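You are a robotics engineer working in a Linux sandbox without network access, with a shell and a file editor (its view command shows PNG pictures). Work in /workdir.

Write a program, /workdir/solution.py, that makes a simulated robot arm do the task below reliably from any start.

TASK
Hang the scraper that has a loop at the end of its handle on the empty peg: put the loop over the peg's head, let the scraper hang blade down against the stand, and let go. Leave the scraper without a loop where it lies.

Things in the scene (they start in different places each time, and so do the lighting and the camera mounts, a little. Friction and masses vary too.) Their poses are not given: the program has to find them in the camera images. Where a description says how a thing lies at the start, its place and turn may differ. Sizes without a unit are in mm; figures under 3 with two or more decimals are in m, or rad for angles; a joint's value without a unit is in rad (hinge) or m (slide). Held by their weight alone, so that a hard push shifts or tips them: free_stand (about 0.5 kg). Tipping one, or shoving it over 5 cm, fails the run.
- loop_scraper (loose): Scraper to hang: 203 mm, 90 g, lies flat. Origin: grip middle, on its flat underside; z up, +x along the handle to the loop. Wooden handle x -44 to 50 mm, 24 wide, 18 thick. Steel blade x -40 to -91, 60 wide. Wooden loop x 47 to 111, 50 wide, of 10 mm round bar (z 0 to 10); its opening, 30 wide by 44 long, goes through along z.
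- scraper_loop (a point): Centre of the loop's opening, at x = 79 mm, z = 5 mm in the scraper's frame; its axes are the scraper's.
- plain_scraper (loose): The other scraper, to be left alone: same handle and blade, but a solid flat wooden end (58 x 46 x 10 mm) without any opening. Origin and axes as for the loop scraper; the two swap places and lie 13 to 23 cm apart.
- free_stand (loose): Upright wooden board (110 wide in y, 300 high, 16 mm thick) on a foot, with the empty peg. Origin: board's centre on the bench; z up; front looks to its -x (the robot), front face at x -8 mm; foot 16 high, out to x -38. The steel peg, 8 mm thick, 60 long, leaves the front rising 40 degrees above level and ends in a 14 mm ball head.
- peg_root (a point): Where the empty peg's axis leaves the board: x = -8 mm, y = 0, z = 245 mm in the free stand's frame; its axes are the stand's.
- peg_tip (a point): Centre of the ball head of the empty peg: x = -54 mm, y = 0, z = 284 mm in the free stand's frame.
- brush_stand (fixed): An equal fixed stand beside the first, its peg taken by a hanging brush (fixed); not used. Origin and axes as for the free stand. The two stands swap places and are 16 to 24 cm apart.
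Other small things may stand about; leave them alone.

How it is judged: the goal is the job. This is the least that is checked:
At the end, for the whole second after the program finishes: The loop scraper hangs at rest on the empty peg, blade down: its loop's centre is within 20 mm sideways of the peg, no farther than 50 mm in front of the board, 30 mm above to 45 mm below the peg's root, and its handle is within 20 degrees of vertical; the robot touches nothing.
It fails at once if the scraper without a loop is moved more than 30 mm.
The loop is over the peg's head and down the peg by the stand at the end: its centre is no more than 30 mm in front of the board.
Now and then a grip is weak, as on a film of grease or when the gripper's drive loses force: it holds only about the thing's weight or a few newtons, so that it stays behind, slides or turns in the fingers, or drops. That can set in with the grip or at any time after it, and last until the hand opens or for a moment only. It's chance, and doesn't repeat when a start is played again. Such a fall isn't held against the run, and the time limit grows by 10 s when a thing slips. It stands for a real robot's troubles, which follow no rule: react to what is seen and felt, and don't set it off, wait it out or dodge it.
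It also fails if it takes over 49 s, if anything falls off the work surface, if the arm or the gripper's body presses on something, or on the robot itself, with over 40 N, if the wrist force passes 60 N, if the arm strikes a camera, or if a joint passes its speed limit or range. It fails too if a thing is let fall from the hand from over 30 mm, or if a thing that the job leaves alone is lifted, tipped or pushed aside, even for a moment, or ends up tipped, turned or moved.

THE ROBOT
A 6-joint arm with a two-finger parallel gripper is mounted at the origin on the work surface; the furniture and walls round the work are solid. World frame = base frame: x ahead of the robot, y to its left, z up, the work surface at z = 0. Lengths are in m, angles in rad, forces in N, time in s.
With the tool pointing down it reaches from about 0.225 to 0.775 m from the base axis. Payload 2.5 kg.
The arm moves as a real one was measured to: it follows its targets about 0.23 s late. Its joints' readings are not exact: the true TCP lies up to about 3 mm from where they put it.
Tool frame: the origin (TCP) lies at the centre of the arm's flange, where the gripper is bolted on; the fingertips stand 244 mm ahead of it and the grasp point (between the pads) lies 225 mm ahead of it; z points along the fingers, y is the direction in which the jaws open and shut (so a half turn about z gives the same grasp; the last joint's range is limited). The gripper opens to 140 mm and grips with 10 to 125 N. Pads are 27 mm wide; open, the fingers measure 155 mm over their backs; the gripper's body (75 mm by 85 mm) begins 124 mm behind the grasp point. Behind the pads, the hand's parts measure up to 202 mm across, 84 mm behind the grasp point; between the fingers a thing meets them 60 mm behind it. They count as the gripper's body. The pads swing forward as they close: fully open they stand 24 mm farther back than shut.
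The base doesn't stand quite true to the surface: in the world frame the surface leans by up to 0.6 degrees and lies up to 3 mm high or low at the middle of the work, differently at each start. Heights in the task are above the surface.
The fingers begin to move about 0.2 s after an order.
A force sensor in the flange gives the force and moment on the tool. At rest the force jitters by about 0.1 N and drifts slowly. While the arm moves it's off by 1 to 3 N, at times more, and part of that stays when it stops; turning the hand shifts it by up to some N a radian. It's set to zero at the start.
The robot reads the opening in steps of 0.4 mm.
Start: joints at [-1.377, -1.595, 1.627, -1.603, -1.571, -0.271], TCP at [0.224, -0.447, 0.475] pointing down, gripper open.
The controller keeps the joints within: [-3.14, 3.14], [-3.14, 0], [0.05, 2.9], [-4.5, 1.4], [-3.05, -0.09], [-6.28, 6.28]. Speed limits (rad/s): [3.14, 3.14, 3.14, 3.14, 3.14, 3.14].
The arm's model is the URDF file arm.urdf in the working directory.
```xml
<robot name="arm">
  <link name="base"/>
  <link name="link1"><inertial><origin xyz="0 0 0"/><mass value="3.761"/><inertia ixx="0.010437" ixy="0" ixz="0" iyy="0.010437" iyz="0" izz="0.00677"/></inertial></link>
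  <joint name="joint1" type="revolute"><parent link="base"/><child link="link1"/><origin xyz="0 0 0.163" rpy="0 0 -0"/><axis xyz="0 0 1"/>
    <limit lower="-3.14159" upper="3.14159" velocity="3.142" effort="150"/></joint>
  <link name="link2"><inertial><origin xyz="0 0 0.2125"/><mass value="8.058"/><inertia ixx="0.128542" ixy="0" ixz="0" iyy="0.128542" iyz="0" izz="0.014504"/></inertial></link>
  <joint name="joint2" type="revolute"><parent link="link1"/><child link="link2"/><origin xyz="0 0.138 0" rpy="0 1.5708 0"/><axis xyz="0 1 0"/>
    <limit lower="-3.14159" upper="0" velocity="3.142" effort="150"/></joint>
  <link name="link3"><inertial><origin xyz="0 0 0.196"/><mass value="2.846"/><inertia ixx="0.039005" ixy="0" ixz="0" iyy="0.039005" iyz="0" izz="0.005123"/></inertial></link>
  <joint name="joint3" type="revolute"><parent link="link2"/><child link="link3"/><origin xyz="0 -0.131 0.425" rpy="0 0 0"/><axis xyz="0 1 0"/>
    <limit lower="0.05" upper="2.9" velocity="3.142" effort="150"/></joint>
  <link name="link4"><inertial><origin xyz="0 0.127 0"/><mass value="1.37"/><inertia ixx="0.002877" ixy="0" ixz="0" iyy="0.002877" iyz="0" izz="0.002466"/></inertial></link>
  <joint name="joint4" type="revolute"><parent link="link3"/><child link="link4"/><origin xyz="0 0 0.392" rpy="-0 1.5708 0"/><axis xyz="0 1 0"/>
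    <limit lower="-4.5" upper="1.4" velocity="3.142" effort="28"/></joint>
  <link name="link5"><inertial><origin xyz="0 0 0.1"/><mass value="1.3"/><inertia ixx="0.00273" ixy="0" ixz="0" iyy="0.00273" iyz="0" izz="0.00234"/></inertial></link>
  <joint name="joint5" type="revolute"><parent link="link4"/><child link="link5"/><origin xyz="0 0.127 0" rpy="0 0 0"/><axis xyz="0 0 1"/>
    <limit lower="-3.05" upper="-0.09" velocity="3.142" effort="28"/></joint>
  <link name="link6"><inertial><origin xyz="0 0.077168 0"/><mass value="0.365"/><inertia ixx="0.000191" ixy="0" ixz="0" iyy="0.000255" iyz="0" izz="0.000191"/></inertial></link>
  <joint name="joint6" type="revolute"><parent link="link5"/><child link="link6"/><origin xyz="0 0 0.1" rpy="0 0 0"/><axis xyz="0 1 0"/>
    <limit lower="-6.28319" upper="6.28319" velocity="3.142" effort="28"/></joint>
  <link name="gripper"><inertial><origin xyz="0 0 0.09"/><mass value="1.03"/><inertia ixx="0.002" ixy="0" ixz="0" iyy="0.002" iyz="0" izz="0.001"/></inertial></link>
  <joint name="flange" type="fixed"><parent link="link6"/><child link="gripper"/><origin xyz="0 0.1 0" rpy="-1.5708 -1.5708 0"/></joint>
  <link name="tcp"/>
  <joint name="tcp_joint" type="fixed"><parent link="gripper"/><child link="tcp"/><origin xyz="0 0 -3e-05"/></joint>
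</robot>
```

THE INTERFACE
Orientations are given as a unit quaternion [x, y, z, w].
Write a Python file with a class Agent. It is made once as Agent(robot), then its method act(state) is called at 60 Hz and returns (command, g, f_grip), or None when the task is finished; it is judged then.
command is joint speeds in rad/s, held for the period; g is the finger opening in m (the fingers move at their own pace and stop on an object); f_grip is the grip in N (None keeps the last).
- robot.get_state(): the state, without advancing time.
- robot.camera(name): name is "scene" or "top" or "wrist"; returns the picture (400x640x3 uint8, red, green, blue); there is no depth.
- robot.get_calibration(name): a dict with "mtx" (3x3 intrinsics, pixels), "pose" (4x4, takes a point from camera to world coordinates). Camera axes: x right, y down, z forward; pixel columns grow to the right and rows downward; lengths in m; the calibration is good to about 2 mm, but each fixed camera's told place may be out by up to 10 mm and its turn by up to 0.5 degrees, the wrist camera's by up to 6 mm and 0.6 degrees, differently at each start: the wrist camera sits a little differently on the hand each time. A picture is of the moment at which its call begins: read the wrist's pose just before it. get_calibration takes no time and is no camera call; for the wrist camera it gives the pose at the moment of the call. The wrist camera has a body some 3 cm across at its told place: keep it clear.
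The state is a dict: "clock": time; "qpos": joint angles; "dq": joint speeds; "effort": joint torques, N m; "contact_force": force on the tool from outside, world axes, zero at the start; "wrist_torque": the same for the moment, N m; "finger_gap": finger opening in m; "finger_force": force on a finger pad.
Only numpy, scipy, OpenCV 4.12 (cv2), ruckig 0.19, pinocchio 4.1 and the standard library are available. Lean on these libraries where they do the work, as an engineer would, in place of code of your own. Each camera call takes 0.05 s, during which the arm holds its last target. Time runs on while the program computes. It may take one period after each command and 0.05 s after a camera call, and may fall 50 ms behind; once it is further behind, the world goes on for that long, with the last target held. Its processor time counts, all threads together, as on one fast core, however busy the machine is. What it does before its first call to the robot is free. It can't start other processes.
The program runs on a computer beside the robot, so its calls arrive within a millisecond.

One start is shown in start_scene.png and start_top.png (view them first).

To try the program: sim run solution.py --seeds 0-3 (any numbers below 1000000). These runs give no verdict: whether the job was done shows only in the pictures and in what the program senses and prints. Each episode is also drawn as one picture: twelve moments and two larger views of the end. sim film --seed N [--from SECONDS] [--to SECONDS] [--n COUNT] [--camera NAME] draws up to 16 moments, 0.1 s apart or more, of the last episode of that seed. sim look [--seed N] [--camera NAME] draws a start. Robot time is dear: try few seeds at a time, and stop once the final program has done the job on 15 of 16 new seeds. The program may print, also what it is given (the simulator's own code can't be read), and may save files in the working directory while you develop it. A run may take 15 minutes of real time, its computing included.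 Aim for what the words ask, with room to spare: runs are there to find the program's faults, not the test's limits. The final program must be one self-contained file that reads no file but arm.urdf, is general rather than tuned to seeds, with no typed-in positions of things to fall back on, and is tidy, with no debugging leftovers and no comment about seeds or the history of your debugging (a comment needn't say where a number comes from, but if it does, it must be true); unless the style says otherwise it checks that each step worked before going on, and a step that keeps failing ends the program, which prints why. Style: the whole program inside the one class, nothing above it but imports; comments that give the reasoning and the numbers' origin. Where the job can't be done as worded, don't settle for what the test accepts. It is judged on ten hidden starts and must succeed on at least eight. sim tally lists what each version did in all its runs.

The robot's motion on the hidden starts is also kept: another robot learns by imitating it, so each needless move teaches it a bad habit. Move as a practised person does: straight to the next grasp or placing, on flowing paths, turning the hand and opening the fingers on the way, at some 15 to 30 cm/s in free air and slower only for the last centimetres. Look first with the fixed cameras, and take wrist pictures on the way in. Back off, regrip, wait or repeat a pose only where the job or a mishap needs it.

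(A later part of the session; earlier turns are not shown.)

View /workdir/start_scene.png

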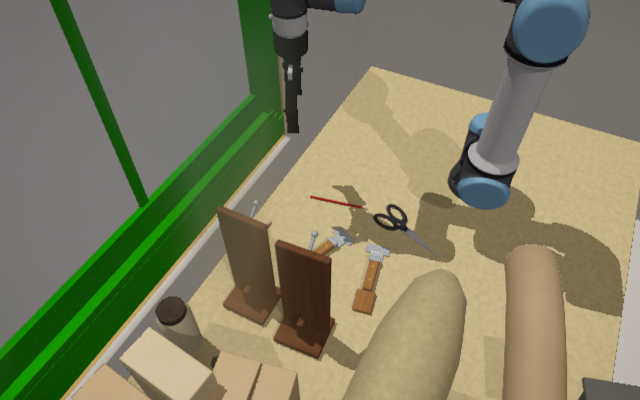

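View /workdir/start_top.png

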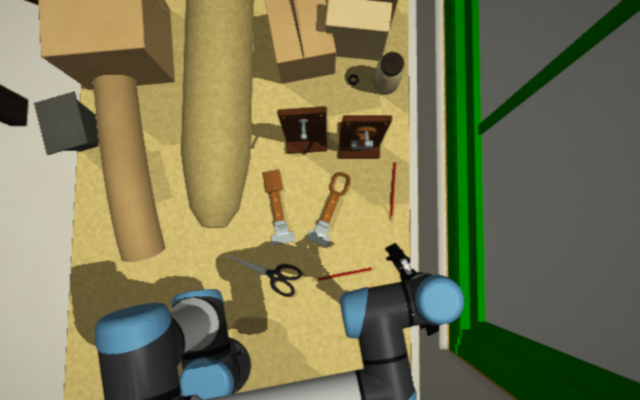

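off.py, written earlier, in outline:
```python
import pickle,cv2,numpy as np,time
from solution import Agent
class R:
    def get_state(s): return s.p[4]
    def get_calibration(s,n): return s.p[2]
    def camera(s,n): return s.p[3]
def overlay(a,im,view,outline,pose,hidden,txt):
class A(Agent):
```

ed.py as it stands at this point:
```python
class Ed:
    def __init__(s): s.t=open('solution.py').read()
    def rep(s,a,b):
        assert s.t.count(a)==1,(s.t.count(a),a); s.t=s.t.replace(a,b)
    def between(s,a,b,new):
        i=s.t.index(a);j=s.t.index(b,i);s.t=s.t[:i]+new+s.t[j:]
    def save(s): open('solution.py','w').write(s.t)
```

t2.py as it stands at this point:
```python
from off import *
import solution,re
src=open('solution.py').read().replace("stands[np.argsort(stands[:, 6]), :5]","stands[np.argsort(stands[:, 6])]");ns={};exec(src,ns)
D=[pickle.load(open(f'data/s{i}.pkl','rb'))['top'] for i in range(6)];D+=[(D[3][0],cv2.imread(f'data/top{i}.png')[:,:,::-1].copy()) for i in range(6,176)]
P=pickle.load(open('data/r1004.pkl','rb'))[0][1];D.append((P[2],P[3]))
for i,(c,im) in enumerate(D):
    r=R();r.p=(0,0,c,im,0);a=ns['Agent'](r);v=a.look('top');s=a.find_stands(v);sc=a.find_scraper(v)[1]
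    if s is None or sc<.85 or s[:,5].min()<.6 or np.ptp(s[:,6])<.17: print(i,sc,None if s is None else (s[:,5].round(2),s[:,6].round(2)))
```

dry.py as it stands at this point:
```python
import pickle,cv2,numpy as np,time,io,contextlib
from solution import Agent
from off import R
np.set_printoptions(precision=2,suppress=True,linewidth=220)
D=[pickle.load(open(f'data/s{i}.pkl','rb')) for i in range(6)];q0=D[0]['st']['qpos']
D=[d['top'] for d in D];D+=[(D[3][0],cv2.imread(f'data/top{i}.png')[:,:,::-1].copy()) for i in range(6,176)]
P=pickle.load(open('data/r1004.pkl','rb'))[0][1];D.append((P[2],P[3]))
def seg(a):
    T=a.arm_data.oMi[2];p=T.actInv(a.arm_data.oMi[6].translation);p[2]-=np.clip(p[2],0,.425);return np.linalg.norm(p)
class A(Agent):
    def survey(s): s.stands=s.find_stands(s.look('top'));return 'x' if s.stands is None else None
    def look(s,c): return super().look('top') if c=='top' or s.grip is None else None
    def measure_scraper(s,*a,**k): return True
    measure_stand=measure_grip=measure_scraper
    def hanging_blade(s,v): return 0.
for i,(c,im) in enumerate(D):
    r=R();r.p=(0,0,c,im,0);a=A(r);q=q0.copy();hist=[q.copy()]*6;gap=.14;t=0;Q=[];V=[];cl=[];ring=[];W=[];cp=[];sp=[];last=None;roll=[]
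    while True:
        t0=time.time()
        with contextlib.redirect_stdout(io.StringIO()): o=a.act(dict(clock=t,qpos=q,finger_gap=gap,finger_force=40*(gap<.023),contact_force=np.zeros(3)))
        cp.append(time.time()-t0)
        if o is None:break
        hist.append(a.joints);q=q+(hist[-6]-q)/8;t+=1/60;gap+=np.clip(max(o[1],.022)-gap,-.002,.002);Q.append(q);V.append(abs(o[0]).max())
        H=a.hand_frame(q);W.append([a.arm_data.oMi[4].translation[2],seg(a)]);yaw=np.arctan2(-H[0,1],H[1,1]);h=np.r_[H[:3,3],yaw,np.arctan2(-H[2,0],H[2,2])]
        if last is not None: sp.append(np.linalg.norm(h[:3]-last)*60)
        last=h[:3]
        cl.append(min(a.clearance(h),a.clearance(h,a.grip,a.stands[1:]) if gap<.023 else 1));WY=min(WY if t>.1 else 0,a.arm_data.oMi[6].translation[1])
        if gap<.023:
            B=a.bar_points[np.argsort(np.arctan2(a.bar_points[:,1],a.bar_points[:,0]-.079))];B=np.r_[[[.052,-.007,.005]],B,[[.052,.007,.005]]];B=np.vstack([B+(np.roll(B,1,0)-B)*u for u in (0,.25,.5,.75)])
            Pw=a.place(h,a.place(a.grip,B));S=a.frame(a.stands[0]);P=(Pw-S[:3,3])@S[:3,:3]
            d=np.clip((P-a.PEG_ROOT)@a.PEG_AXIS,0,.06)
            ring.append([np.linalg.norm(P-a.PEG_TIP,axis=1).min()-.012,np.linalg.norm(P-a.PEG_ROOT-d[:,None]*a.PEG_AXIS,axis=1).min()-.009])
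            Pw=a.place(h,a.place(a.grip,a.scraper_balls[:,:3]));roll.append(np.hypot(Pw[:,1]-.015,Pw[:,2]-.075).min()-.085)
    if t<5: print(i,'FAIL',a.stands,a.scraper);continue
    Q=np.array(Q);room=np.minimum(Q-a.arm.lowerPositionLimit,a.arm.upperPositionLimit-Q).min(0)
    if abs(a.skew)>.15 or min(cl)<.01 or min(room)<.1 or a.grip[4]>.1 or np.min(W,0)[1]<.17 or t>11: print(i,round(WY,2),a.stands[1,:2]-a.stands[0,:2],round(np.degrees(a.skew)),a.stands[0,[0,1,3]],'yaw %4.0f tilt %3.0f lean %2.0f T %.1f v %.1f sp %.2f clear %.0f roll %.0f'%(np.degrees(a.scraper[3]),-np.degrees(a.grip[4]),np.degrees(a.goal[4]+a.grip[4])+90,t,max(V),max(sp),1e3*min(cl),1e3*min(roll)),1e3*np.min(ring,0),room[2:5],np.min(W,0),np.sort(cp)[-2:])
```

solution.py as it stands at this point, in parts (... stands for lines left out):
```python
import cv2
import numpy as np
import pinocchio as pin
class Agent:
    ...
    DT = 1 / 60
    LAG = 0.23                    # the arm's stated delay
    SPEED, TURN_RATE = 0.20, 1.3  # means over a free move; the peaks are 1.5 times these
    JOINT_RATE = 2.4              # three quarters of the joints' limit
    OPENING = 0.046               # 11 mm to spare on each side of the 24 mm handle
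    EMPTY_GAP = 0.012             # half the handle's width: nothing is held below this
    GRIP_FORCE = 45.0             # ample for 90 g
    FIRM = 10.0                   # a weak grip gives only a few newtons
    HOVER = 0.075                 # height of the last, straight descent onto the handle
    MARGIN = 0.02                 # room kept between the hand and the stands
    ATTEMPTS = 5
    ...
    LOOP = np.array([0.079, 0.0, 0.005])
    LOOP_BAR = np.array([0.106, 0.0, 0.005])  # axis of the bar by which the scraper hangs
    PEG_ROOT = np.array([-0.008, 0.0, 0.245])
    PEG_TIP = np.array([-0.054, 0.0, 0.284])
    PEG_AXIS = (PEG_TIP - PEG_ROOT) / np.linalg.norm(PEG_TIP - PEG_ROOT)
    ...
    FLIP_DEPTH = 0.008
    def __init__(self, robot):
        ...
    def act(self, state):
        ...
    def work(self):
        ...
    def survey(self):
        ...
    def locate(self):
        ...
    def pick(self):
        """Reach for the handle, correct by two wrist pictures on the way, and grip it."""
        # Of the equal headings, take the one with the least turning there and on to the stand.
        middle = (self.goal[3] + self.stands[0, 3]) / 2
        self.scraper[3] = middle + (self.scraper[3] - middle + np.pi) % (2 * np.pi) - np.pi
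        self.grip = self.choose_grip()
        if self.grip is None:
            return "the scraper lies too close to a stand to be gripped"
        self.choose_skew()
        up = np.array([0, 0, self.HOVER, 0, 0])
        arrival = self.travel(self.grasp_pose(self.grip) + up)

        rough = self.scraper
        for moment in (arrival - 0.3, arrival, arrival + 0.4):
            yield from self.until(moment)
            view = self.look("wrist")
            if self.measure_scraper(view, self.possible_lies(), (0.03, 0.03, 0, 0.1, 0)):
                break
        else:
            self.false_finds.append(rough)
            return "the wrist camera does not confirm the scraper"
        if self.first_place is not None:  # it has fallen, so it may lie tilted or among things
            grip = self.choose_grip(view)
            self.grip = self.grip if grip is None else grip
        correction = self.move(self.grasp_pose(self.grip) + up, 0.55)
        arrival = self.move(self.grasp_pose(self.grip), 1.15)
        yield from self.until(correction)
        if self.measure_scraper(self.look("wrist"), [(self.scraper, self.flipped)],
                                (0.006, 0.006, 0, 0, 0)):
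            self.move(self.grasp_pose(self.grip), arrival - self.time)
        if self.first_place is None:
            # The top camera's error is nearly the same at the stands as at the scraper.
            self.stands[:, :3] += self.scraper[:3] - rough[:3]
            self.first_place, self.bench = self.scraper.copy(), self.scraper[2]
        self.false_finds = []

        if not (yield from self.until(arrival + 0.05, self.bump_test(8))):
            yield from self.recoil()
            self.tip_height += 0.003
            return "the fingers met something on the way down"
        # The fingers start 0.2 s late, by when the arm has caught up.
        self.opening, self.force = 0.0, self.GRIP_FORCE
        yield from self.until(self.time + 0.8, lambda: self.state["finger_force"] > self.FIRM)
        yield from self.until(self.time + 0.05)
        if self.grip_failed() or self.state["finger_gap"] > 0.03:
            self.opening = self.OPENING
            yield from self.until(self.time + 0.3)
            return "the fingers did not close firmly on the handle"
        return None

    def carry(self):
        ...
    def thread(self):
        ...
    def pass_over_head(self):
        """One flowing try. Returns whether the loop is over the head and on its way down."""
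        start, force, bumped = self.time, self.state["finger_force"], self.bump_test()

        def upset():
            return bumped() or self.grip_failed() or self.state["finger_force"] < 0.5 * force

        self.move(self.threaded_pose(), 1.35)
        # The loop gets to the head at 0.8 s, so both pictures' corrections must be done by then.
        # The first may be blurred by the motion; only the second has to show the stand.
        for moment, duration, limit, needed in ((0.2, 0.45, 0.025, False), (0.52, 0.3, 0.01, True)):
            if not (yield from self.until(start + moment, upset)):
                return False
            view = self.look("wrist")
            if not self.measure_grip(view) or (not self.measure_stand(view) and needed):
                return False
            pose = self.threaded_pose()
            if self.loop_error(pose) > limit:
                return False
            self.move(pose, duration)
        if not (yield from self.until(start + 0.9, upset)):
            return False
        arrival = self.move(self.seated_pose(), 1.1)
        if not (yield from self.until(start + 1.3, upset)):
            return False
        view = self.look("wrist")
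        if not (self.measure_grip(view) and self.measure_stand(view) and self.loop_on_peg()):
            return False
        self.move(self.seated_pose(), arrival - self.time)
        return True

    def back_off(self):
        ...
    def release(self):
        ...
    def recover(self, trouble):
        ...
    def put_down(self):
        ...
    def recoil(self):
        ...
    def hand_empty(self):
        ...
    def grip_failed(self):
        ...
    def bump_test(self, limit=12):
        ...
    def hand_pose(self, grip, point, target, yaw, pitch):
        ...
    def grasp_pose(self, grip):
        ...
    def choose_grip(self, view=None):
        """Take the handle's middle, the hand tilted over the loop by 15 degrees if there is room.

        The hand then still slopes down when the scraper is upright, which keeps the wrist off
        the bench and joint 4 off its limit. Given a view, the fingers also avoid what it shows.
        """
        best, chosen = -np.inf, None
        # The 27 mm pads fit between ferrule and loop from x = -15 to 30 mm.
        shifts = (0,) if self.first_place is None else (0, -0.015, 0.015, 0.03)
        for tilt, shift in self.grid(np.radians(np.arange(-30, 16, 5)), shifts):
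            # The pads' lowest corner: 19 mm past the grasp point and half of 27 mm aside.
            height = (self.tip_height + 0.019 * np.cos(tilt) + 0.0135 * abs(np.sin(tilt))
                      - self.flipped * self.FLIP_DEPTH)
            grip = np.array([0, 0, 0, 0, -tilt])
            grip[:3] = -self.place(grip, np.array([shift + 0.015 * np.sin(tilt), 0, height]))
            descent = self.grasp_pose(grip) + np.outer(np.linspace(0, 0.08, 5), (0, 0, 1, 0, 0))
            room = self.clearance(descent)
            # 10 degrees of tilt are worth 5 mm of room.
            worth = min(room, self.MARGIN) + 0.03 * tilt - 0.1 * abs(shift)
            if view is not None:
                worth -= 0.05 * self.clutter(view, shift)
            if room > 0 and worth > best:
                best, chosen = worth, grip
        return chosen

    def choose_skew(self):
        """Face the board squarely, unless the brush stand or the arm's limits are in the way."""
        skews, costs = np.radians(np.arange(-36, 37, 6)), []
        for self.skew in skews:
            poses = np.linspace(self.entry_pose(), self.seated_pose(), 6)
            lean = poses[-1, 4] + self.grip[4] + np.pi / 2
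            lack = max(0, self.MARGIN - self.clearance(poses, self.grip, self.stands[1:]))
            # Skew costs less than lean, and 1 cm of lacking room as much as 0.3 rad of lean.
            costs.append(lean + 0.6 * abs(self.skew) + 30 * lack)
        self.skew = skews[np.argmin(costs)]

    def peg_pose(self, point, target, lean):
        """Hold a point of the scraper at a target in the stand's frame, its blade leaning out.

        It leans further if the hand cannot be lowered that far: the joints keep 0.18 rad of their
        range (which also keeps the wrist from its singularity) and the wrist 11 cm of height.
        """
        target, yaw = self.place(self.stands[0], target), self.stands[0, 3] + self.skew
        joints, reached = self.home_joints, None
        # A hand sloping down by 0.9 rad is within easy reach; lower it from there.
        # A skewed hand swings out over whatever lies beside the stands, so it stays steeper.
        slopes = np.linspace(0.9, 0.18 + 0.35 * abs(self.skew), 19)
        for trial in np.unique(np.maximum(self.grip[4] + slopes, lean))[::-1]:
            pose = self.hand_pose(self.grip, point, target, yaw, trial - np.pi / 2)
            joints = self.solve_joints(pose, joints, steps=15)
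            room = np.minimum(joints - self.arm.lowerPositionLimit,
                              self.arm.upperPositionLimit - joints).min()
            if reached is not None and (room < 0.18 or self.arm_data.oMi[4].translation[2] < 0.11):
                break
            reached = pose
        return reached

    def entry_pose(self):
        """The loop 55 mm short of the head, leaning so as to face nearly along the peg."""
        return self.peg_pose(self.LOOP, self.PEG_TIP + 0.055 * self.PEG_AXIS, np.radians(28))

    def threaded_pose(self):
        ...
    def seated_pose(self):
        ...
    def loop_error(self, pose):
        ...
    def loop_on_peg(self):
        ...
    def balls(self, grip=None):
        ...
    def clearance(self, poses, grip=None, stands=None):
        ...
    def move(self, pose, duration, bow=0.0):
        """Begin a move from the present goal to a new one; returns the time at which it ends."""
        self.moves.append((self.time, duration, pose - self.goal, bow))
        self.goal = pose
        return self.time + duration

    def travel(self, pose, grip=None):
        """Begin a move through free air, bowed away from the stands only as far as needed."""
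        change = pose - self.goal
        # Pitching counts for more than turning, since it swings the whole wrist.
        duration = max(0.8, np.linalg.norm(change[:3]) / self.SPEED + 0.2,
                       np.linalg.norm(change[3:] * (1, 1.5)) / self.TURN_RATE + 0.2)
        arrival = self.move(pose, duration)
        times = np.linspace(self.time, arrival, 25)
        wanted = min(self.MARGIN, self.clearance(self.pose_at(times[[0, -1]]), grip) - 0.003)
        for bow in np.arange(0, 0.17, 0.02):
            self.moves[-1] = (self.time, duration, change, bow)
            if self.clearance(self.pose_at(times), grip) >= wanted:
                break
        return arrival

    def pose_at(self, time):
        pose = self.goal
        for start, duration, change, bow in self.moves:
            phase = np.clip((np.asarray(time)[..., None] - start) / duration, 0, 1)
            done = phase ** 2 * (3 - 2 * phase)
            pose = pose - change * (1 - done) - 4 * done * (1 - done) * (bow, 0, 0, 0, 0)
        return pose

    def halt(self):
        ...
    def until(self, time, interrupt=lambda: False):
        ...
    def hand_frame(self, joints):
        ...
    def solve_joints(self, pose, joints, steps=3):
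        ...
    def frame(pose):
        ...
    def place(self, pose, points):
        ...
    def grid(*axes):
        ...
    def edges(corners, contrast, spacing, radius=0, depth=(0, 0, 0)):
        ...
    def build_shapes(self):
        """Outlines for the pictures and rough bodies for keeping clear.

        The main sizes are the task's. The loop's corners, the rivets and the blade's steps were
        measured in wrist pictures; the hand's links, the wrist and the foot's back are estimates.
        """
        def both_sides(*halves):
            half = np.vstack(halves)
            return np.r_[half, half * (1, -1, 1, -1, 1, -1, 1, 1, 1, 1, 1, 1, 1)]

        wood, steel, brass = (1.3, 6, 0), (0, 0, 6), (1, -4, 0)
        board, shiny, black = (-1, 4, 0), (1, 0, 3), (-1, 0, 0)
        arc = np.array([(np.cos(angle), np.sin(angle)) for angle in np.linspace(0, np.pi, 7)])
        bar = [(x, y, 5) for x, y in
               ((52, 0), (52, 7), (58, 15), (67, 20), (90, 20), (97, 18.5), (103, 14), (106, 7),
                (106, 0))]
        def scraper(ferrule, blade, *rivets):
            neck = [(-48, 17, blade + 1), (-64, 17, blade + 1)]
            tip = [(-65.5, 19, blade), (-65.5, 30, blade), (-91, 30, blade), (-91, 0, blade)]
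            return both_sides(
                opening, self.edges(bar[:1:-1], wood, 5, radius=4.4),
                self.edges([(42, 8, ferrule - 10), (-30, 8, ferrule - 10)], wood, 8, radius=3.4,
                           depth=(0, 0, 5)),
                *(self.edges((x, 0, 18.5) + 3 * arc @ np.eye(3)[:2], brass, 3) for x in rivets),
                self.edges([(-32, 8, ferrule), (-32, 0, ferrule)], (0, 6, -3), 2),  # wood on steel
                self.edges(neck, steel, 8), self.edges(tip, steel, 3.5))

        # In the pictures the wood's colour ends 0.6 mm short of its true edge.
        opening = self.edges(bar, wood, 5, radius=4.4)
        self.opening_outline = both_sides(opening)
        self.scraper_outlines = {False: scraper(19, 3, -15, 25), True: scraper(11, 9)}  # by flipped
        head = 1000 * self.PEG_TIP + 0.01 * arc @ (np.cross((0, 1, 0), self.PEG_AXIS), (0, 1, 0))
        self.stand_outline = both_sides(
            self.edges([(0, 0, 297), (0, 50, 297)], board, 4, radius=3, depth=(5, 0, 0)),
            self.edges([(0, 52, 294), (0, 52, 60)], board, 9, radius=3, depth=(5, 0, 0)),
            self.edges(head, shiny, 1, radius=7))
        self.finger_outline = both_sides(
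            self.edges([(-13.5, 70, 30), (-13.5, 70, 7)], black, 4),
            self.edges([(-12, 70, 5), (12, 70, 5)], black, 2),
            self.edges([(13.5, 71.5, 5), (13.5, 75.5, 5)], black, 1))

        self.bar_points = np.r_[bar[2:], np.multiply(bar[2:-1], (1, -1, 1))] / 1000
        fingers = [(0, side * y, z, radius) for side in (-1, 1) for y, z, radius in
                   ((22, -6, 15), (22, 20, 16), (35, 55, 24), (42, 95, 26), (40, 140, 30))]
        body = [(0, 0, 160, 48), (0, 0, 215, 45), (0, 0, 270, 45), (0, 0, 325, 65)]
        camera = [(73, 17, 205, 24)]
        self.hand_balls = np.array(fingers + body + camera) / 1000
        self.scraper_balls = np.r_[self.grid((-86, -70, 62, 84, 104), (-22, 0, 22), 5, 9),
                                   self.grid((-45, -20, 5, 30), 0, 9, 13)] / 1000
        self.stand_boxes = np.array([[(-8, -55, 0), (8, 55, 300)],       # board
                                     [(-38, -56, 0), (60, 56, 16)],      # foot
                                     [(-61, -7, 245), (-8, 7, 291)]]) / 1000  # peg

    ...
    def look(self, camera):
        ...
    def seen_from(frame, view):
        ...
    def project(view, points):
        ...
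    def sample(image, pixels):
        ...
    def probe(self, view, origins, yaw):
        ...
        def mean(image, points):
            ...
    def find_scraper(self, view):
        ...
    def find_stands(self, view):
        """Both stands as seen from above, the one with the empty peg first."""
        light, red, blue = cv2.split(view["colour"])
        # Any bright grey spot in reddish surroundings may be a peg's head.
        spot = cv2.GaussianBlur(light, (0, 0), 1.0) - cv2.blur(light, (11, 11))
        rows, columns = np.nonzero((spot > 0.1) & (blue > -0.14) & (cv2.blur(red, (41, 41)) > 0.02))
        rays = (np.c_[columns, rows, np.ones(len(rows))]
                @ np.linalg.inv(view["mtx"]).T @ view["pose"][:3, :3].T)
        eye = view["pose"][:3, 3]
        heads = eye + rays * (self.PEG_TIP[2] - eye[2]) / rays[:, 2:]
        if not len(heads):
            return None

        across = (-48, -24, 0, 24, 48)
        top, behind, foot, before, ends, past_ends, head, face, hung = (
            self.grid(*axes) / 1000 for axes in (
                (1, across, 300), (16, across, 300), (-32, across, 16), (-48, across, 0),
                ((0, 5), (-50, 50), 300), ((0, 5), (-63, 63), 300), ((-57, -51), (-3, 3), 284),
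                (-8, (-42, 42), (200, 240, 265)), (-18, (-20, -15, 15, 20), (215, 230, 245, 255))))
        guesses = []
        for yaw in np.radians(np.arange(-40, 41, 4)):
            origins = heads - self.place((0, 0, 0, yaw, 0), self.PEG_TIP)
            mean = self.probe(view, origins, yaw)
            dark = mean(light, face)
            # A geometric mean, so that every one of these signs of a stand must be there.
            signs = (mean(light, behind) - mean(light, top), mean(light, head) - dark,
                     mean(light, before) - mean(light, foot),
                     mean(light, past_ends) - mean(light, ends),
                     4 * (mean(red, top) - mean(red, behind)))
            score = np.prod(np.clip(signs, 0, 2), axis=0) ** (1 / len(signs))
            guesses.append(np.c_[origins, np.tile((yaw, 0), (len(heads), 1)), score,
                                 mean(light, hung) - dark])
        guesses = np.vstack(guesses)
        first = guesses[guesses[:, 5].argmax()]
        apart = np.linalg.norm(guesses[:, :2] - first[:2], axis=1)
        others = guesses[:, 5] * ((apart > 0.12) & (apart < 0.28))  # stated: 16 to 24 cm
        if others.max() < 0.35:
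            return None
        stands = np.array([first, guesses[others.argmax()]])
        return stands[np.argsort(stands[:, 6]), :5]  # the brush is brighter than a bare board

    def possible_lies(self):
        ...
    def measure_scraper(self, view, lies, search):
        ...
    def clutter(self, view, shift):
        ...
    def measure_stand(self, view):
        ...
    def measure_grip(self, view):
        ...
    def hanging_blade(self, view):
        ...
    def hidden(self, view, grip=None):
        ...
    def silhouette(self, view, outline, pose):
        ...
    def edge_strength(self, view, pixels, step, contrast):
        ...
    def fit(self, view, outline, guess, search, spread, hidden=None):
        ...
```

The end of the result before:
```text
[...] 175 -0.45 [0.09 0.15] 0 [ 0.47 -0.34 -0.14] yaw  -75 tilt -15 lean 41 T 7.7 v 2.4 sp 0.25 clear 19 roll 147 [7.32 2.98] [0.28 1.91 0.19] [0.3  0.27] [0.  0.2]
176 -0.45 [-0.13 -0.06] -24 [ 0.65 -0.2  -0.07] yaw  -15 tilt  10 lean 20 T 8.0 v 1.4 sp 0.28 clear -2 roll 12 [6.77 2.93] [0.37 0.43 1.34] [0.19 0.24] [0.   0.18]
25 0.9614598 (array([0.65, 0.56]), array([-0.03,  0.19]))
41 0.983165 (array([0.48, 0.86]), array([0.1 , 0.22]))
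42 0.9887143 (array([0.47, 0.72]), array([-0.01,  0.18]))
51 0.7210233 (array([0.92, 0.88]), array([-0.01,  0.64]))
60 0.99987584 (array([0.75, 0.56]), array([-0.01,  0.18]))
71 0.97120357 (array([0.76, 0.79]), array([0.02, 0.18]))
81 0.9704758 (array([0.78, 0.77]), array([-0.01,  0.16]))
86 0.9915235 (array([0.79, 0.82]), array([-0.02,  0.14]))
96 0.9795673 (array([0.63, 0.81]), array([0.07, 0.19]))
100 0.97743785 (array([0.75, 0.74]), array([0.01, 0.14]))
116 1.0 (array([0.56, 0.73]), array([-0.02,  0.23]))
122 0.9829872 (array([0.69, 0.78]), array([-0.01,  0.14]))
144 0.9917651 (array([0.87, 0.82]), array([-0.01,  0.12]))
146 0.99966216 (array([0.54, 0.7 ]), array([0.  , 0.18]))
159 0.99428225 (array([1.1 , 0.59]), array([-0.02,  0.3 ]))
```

```bash
cd /workdir; cat > t3.py <<'E'
from off import *
c=pickle.load(open('data/s3.pkl','rb'))['top'][0];I=[]
for i in (15,41,42,51,76,96,97,108,132,144,175,88):
    im=cv2.imread(f'data/top{i}.png');r=R();r.p=(0,0,c,im[:,:,::-1].copy(),0);a=Agent(r);v=a.look('top');S=a.find_stands(v);p=a.find_scraper(v)[0]
    o=cv2.resize(im,None,fx=2.2,fy=2.2,interpolation=cv2.INTER_CUBIC)
    for pose,P,col in [(p,a.bar_points,(255,0,0))]+[(s,np.r_[a.grid((-8,8),(-55,55),300)/1e3,[a.PEG_TIP]],k) for s,k in zip(S,[(0,255,0),(0,0,255)])]:
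        for u in a.project(v,a.place(pose,P)): cv2.circle(o,tuple(int(x) for x in u*2.2+1),2,col,-1)
    o=o[150:650,470:960].copy();cv2.putText(o,str(i),(5,25),0,.8,(255,0,0),2);I.append(o)
cv2.imwrite('m.png',np.vstack([np.hstack(I[i:i+4]) for i in (0,4,8)]))
E
python3 t3.py
```

View /workdir/m.png

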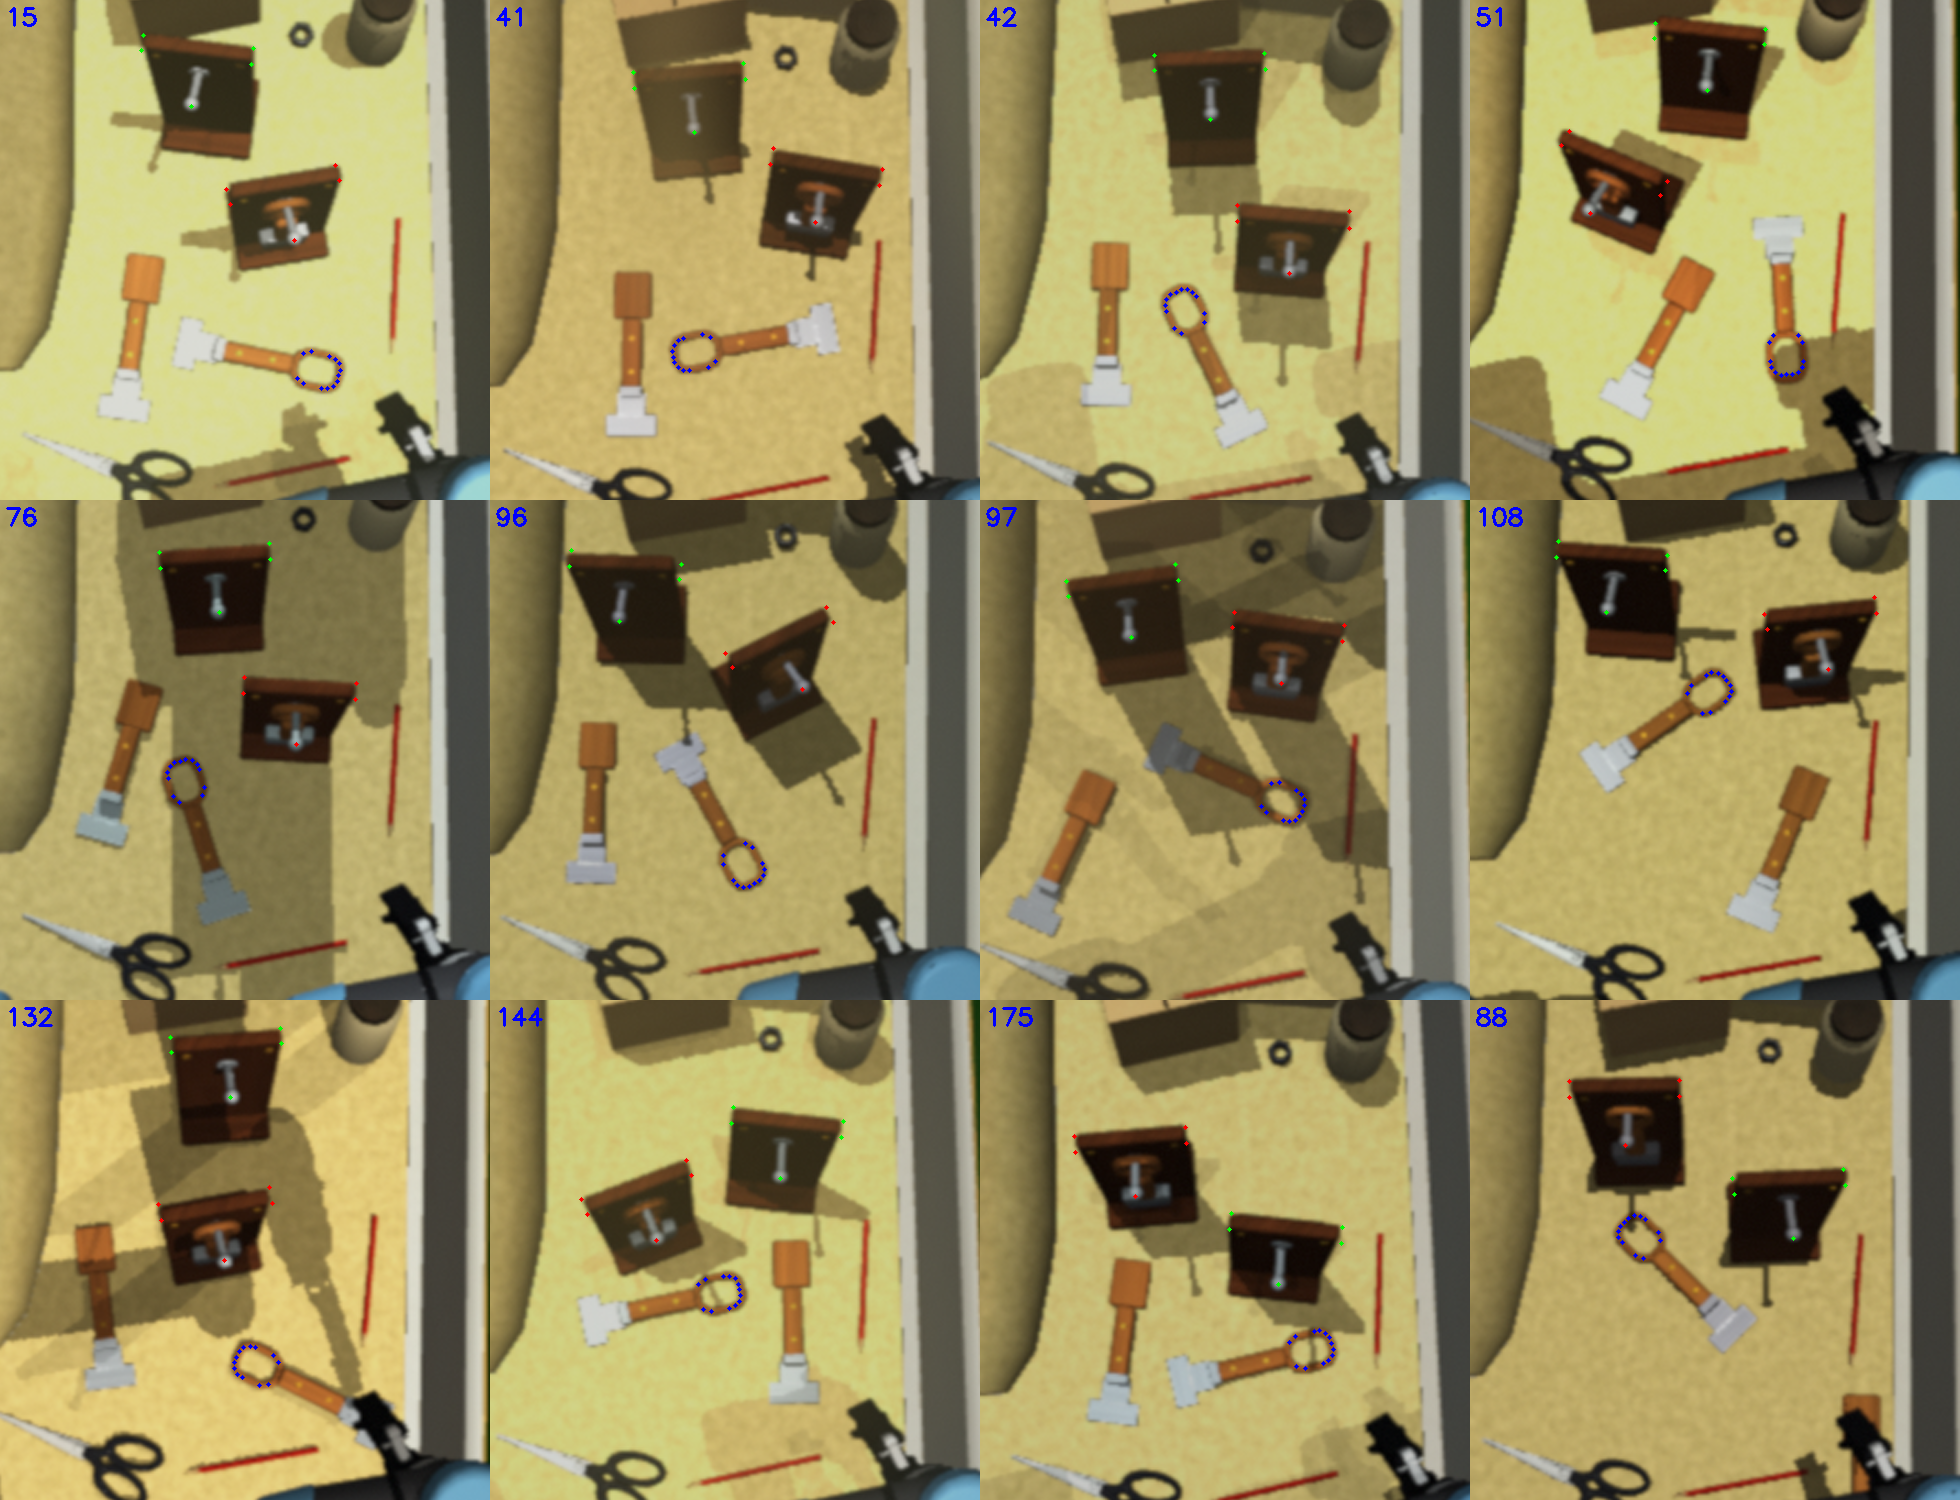

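```bash
cd /workdir; python3 - <<'E'
from ed import Ed
e=Ed()
e.rep("""        return self.peg_pose(self.LOOP, self.PEG_TIP + 0.055 * self.PEG_AXIS, np.radians(28))
""","""        target = self.PEG_TIP + 0.055 * self.PEG_AXIS + self.entry_offset()
        return self.peg_pose(self.LOOP, target, np.radians(28))

    def entry_offset(self):
        \"\"\"A skewed hand brings the loop in from its own side of the peg (stand's frame).\"\"\"
        return np.array([0, -0.06 * np.sin(self.skew), 0])
""")
e.rep("        self.move(self.threaded_pose(), 1.35)\n","""        # This bow cancels what is left of the entry's offset at the head, 55 of 77 mm along.
        bow = -0.35 * self.frame(self.stands[0])[:3, :3] @ self.entry_offset()
        self.move(self.threaded_pose(), 1.35, bow)
""")
e.rep("""bow=0.0):
        \"\"\"Begin a move from the present goal to a new one; returns the time at which it ends.\"\"\"
        self.moves.append((self.time, duration, pose - self.goal, bow))""","""bow=(0, 0, 0)):
        \"\"\"Begin a move to a new goal, off the straight line by bow halfway; returns its end time.\"\"\"
        self.moves.append((self.time, duration, pose - self.goal, np.r_[bow, 0, 0]))""")
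e.rep("off the straight line by bow halfway; returns its end time","displaced by bow at halfway; returns its end time")
e.rep("(self.time, duration, change, bow)","(self.time, duration, change, bow * away)")
e.rep("        for bow in np.arange","        heading = self.stands[0, 3] + self.skew\n        away = -np.array([np.cos(heading), np.sin(heading), 0, 0, 0])\n        for bow in np.arange")
e.rep("- 4 * done * (1 - done) * (bow, 0, 0, 0, 0)","+ 4 * done * (1 - done) * bow")
e.between("    def choose_skew","    def peg_pose",'''    def choose_skew(self):
        """Face the board squarely, unless the brush stand or the arm's limits are in the way.

        Returns the room that is then left to the brush stand.
        """
        options = []
        for self.skew in np.radians(sorted(range(-42, 43, 6), key=abs)):
            # Skew costs less than lean, and 1 cm of lacking room as much as 0.2 rad of lean.
            cost = 0.6 * abs(self.skew)
            if options and cost > min(options)[0]:
                break
            poses = np.linspace(self.entry_pose(), self.seated_pose(), 6)
            lean = poses[-1, 4] + self.grip[4] + np.pi / 2
            room = self.clearance(poses, self.grip, self.stands[1:])
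            options.append((cost + lean + 20 * max(0, self.MARGIN - room), self.skew, room))
        _, self.skew, room = min(options)
        return room

''')
e.rep("        self.choose_skew()\n","        if self.choose_skew() < -0.005:  # the hand's model is that much wider than when it grips\n            return \"the brush stand blocks the way to the peg\"\n")
e.rep("        shifts = (0,) if self.first_place is None else (0, -0.015, 0.015, 0.03)\n","        shifts = (0, -0.015, 0.015, 0.03)\n")
e.rep("""            # 10 degrees of tilt are worth 5 mm of room.
            worth = min(room, self.MARGIN) + 0.03 * tilt - 0.1 * abs(shift)""","""            # 10 degrees of tilt are worth 5 mm of room, and twice that when tilted back.
            worth = min(room, self.MARGIN) + 0.03 * min(tilt, 2 * tilt) - 0.2 * abs(shift)""")
e.rep("if room > 0 and worth","if room > 0.004 and worth")
e.rep("(0, 0, 325, 65)","(0, 0, 325, 60)")
e.rep("(apart > 0.12)","(apart > 0.11)");e.rep("others.max() < 0.35","others.max() < 0.3")
e.save()
s=open('dry.py').read()
s=s.replace("print(i,round(WY,2),","print(i,'tmin %.1f'%(np.argmin(cl)/60),'gx %.3f'%a.grip[0],").replace("if t<5:","if t<5 or not ring:")
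s=s.replace("    r=R();r.p","    if i%3!=int(sys.argv[1]): continue\n    r=R();r.p").replace("import pickle","import sys,pickle")
open('dry.py','w').write(s)
E
(for k in 0 1 2; do OMP_NUM_THREADS=1 python3 dry.py $k & done; wait) | sort -n
```

```text
 [ 0.5  -0.25  0.    0.14  0.  ]] [ 0.32 -0.36  0.    1.13  0.  ]
10 tmin 8.8 gx 0.003 [ 0.04 -0.19] 12 [ 0.56 -0.17 -0.07] yaw -200 tilt  15 lean 13 T 9.6 v 2.0 sp 0.22 clear 15 roll 77 [6.94 3.43] [0.21 1.26 0.25] [0.22 0.26] [0.   0.25]
15 tmin 6.9 gx 0.003 [-0.14 -0.08] -18 [ 0.65 -0.23 -0.14] yaw -105 tilt  15 lean 13 T 7.7 v 1.3 sp 0.25 clear 14 roll 72 [7.55 3.58] [0.39 0.38 1.29] [0.18 0.24] [0.   0.17]
42 tmin 5.7 gx 0.003 [-0.16 -0.08] -30 [ 0.64 -0.27  0.  ] yaw   25 tilt  15 lean 17 T 7.5 v 1.4 sp 0.25 clear 16 roll 131 [6.9  2.79] [0.41 0.54 1.18] [0.2  0.25] [0.   0.16]
51 tmin 7.4 gx 0.003 [-0.13  0.1 ] 24 [ 0.67 -0.28 -0.07] yaw -180 tilt  15 lean 15 T 9.3 v 1.9 sp 0.23 clear 15 roll 189 [6.73 3.03] [0.79 1.8  0.25] [0.26 0.42] [0.   0.31]
53 tmin 6.5 gx 0.003 [-0.15  0.1 ] 12 [ 0.66 -0.29  0.14] yaw    5 tilt  15 lean 13 T 7.3 v 1.1 sp 0.25 clear 15 roll 210 [7.31 3.23] [0.82 1.87 0.22] [0.25 0.43] [0.   0.27]
65 tmin 7.0 gx -0.000 [-0.11  0.12] 12 [ 0.64 -0.33 -0.07] yaw   50 tilt   0 lean 26 T 7.7 v 1.6 sp 0.27 clear 21 roll 52 [6.97 2.97] [0.65 1.24 0.22] [0.2  0.36] [0.   0.17]
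76 tmin 6.8 gx 0.003 [-0.14 -0.08] -36 [ 0.65 -0.25  0.07] yaw   15 tilt  15 lean 19 T 7.7 v 1.4 sp 0.26 clear 17 roll 111 [5.76 2.24] [0.44 0.63 1.26] [0.22 0.27] [0.   0.15]
88 tmin 1.9 gx 0.002 [0.1  0.16] 0 [ 0.52 -0.35  0.07] yaw   45 tilt  10 lean 19 T 7.8 v 1.2 sp 0.29 clear 8 roll 88 [7.55 3.11] [0.52 2.02 0.21] [0.27 0.37] [0.  0.2]
97 tmin 6.6 gx -0.026 [-0.05 -0.16] 0 [ 0.62 -0.18  0.14] yaw -115 tilt  15 lean 13 T 8.3 v 1.6 sp 0.26 clear 6 roll 92 [7.54 3.63] [0.41 0.95 0.37] [0.22 0.29] [0.   0.15]
100 tmin 6.8 gx 0.003 [-0.03 -0.15] 12 [ 0.57 -0.17 -0.14] yaw   35 tilt  15 lean 13 T 7.6 v 2.1 sp 0.26 clear 14 roll 72 [6.92 3.59] [0.2  0.84 0.33] [0.2  0.23] [0.   0.18]
108 tmin 2.2 gx -0.013 [-0.06 -0.21] 0 [ 0.65 -0.18 -0.14] yaw  -55 tilt  10 lean 13 T 8.2 v 1.5 sp 0.38 clear -0 roll 54 [7.62 3.97] [0.3  0.24 0.78] [0.16 0.22] [0.   0.12]
112 tmin 7.3 gx 0.003 [ 0.04 -0.15] 12 [ 0.57 -0.17 -0.14] yaw  -70 tilt  15 lean 13 T 8.1 v 2.1 sp 0.26 clear 14 roll 39 [6.92 3.54] [0.2  0.9  0.32] [0.2  0.23] [0.   0.24]
132 FAIL [[ 0.66 -0.26  0.    0.07  0.  ]
144 tmin 3.4 gx 0.010 [-0.06  0.15] 0 [ 0.58 -0.33 -0.14] yaw  -80 tilt -20 lean 42 T 8.1 v 2.4 sp 0.27 clear 5 roll 24 [5.7  3.01] [0.23 0.52 0.18] [0.15 0.23] [0.   0.23]
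150 tmin 7.6 gx 0.003 [ 0.02 -0.17] 12 [ 0.56 -0.18 -0.07] yaw   85 tilt  15 lean 13 T 8.3 v 1.8 sp 0.23 clear 15 roll 85 [6.95 3.22] [0.22 1.33 0.24] [0.23 0.26] [0.   0.15]
175 tmin 1.5 gx 0.016 [0.09 0.15] 0 [ 0.47 -0.34 -0.14] yaw  -75 tilt   5 lean 24 T 7.5 v 2.3 sp 0.25 clear 8 roll 146 [7.09 2.98] [0.23 1.77 0.21] [0.24 0.28] [0.   0.19]
176 tmin 7.3 gx 0.003 [-0.13 -0.06] -36 [ 0.65 -0.2  -0.07] yaw  -15 tilt  15 lean 19 T 8.1 v 1.3 sp 0.27 clear 16 roll 10 [5.73 2.2 ] [0.5  0.68 1.16] [0.22 0.28] [0.  0.2]
```

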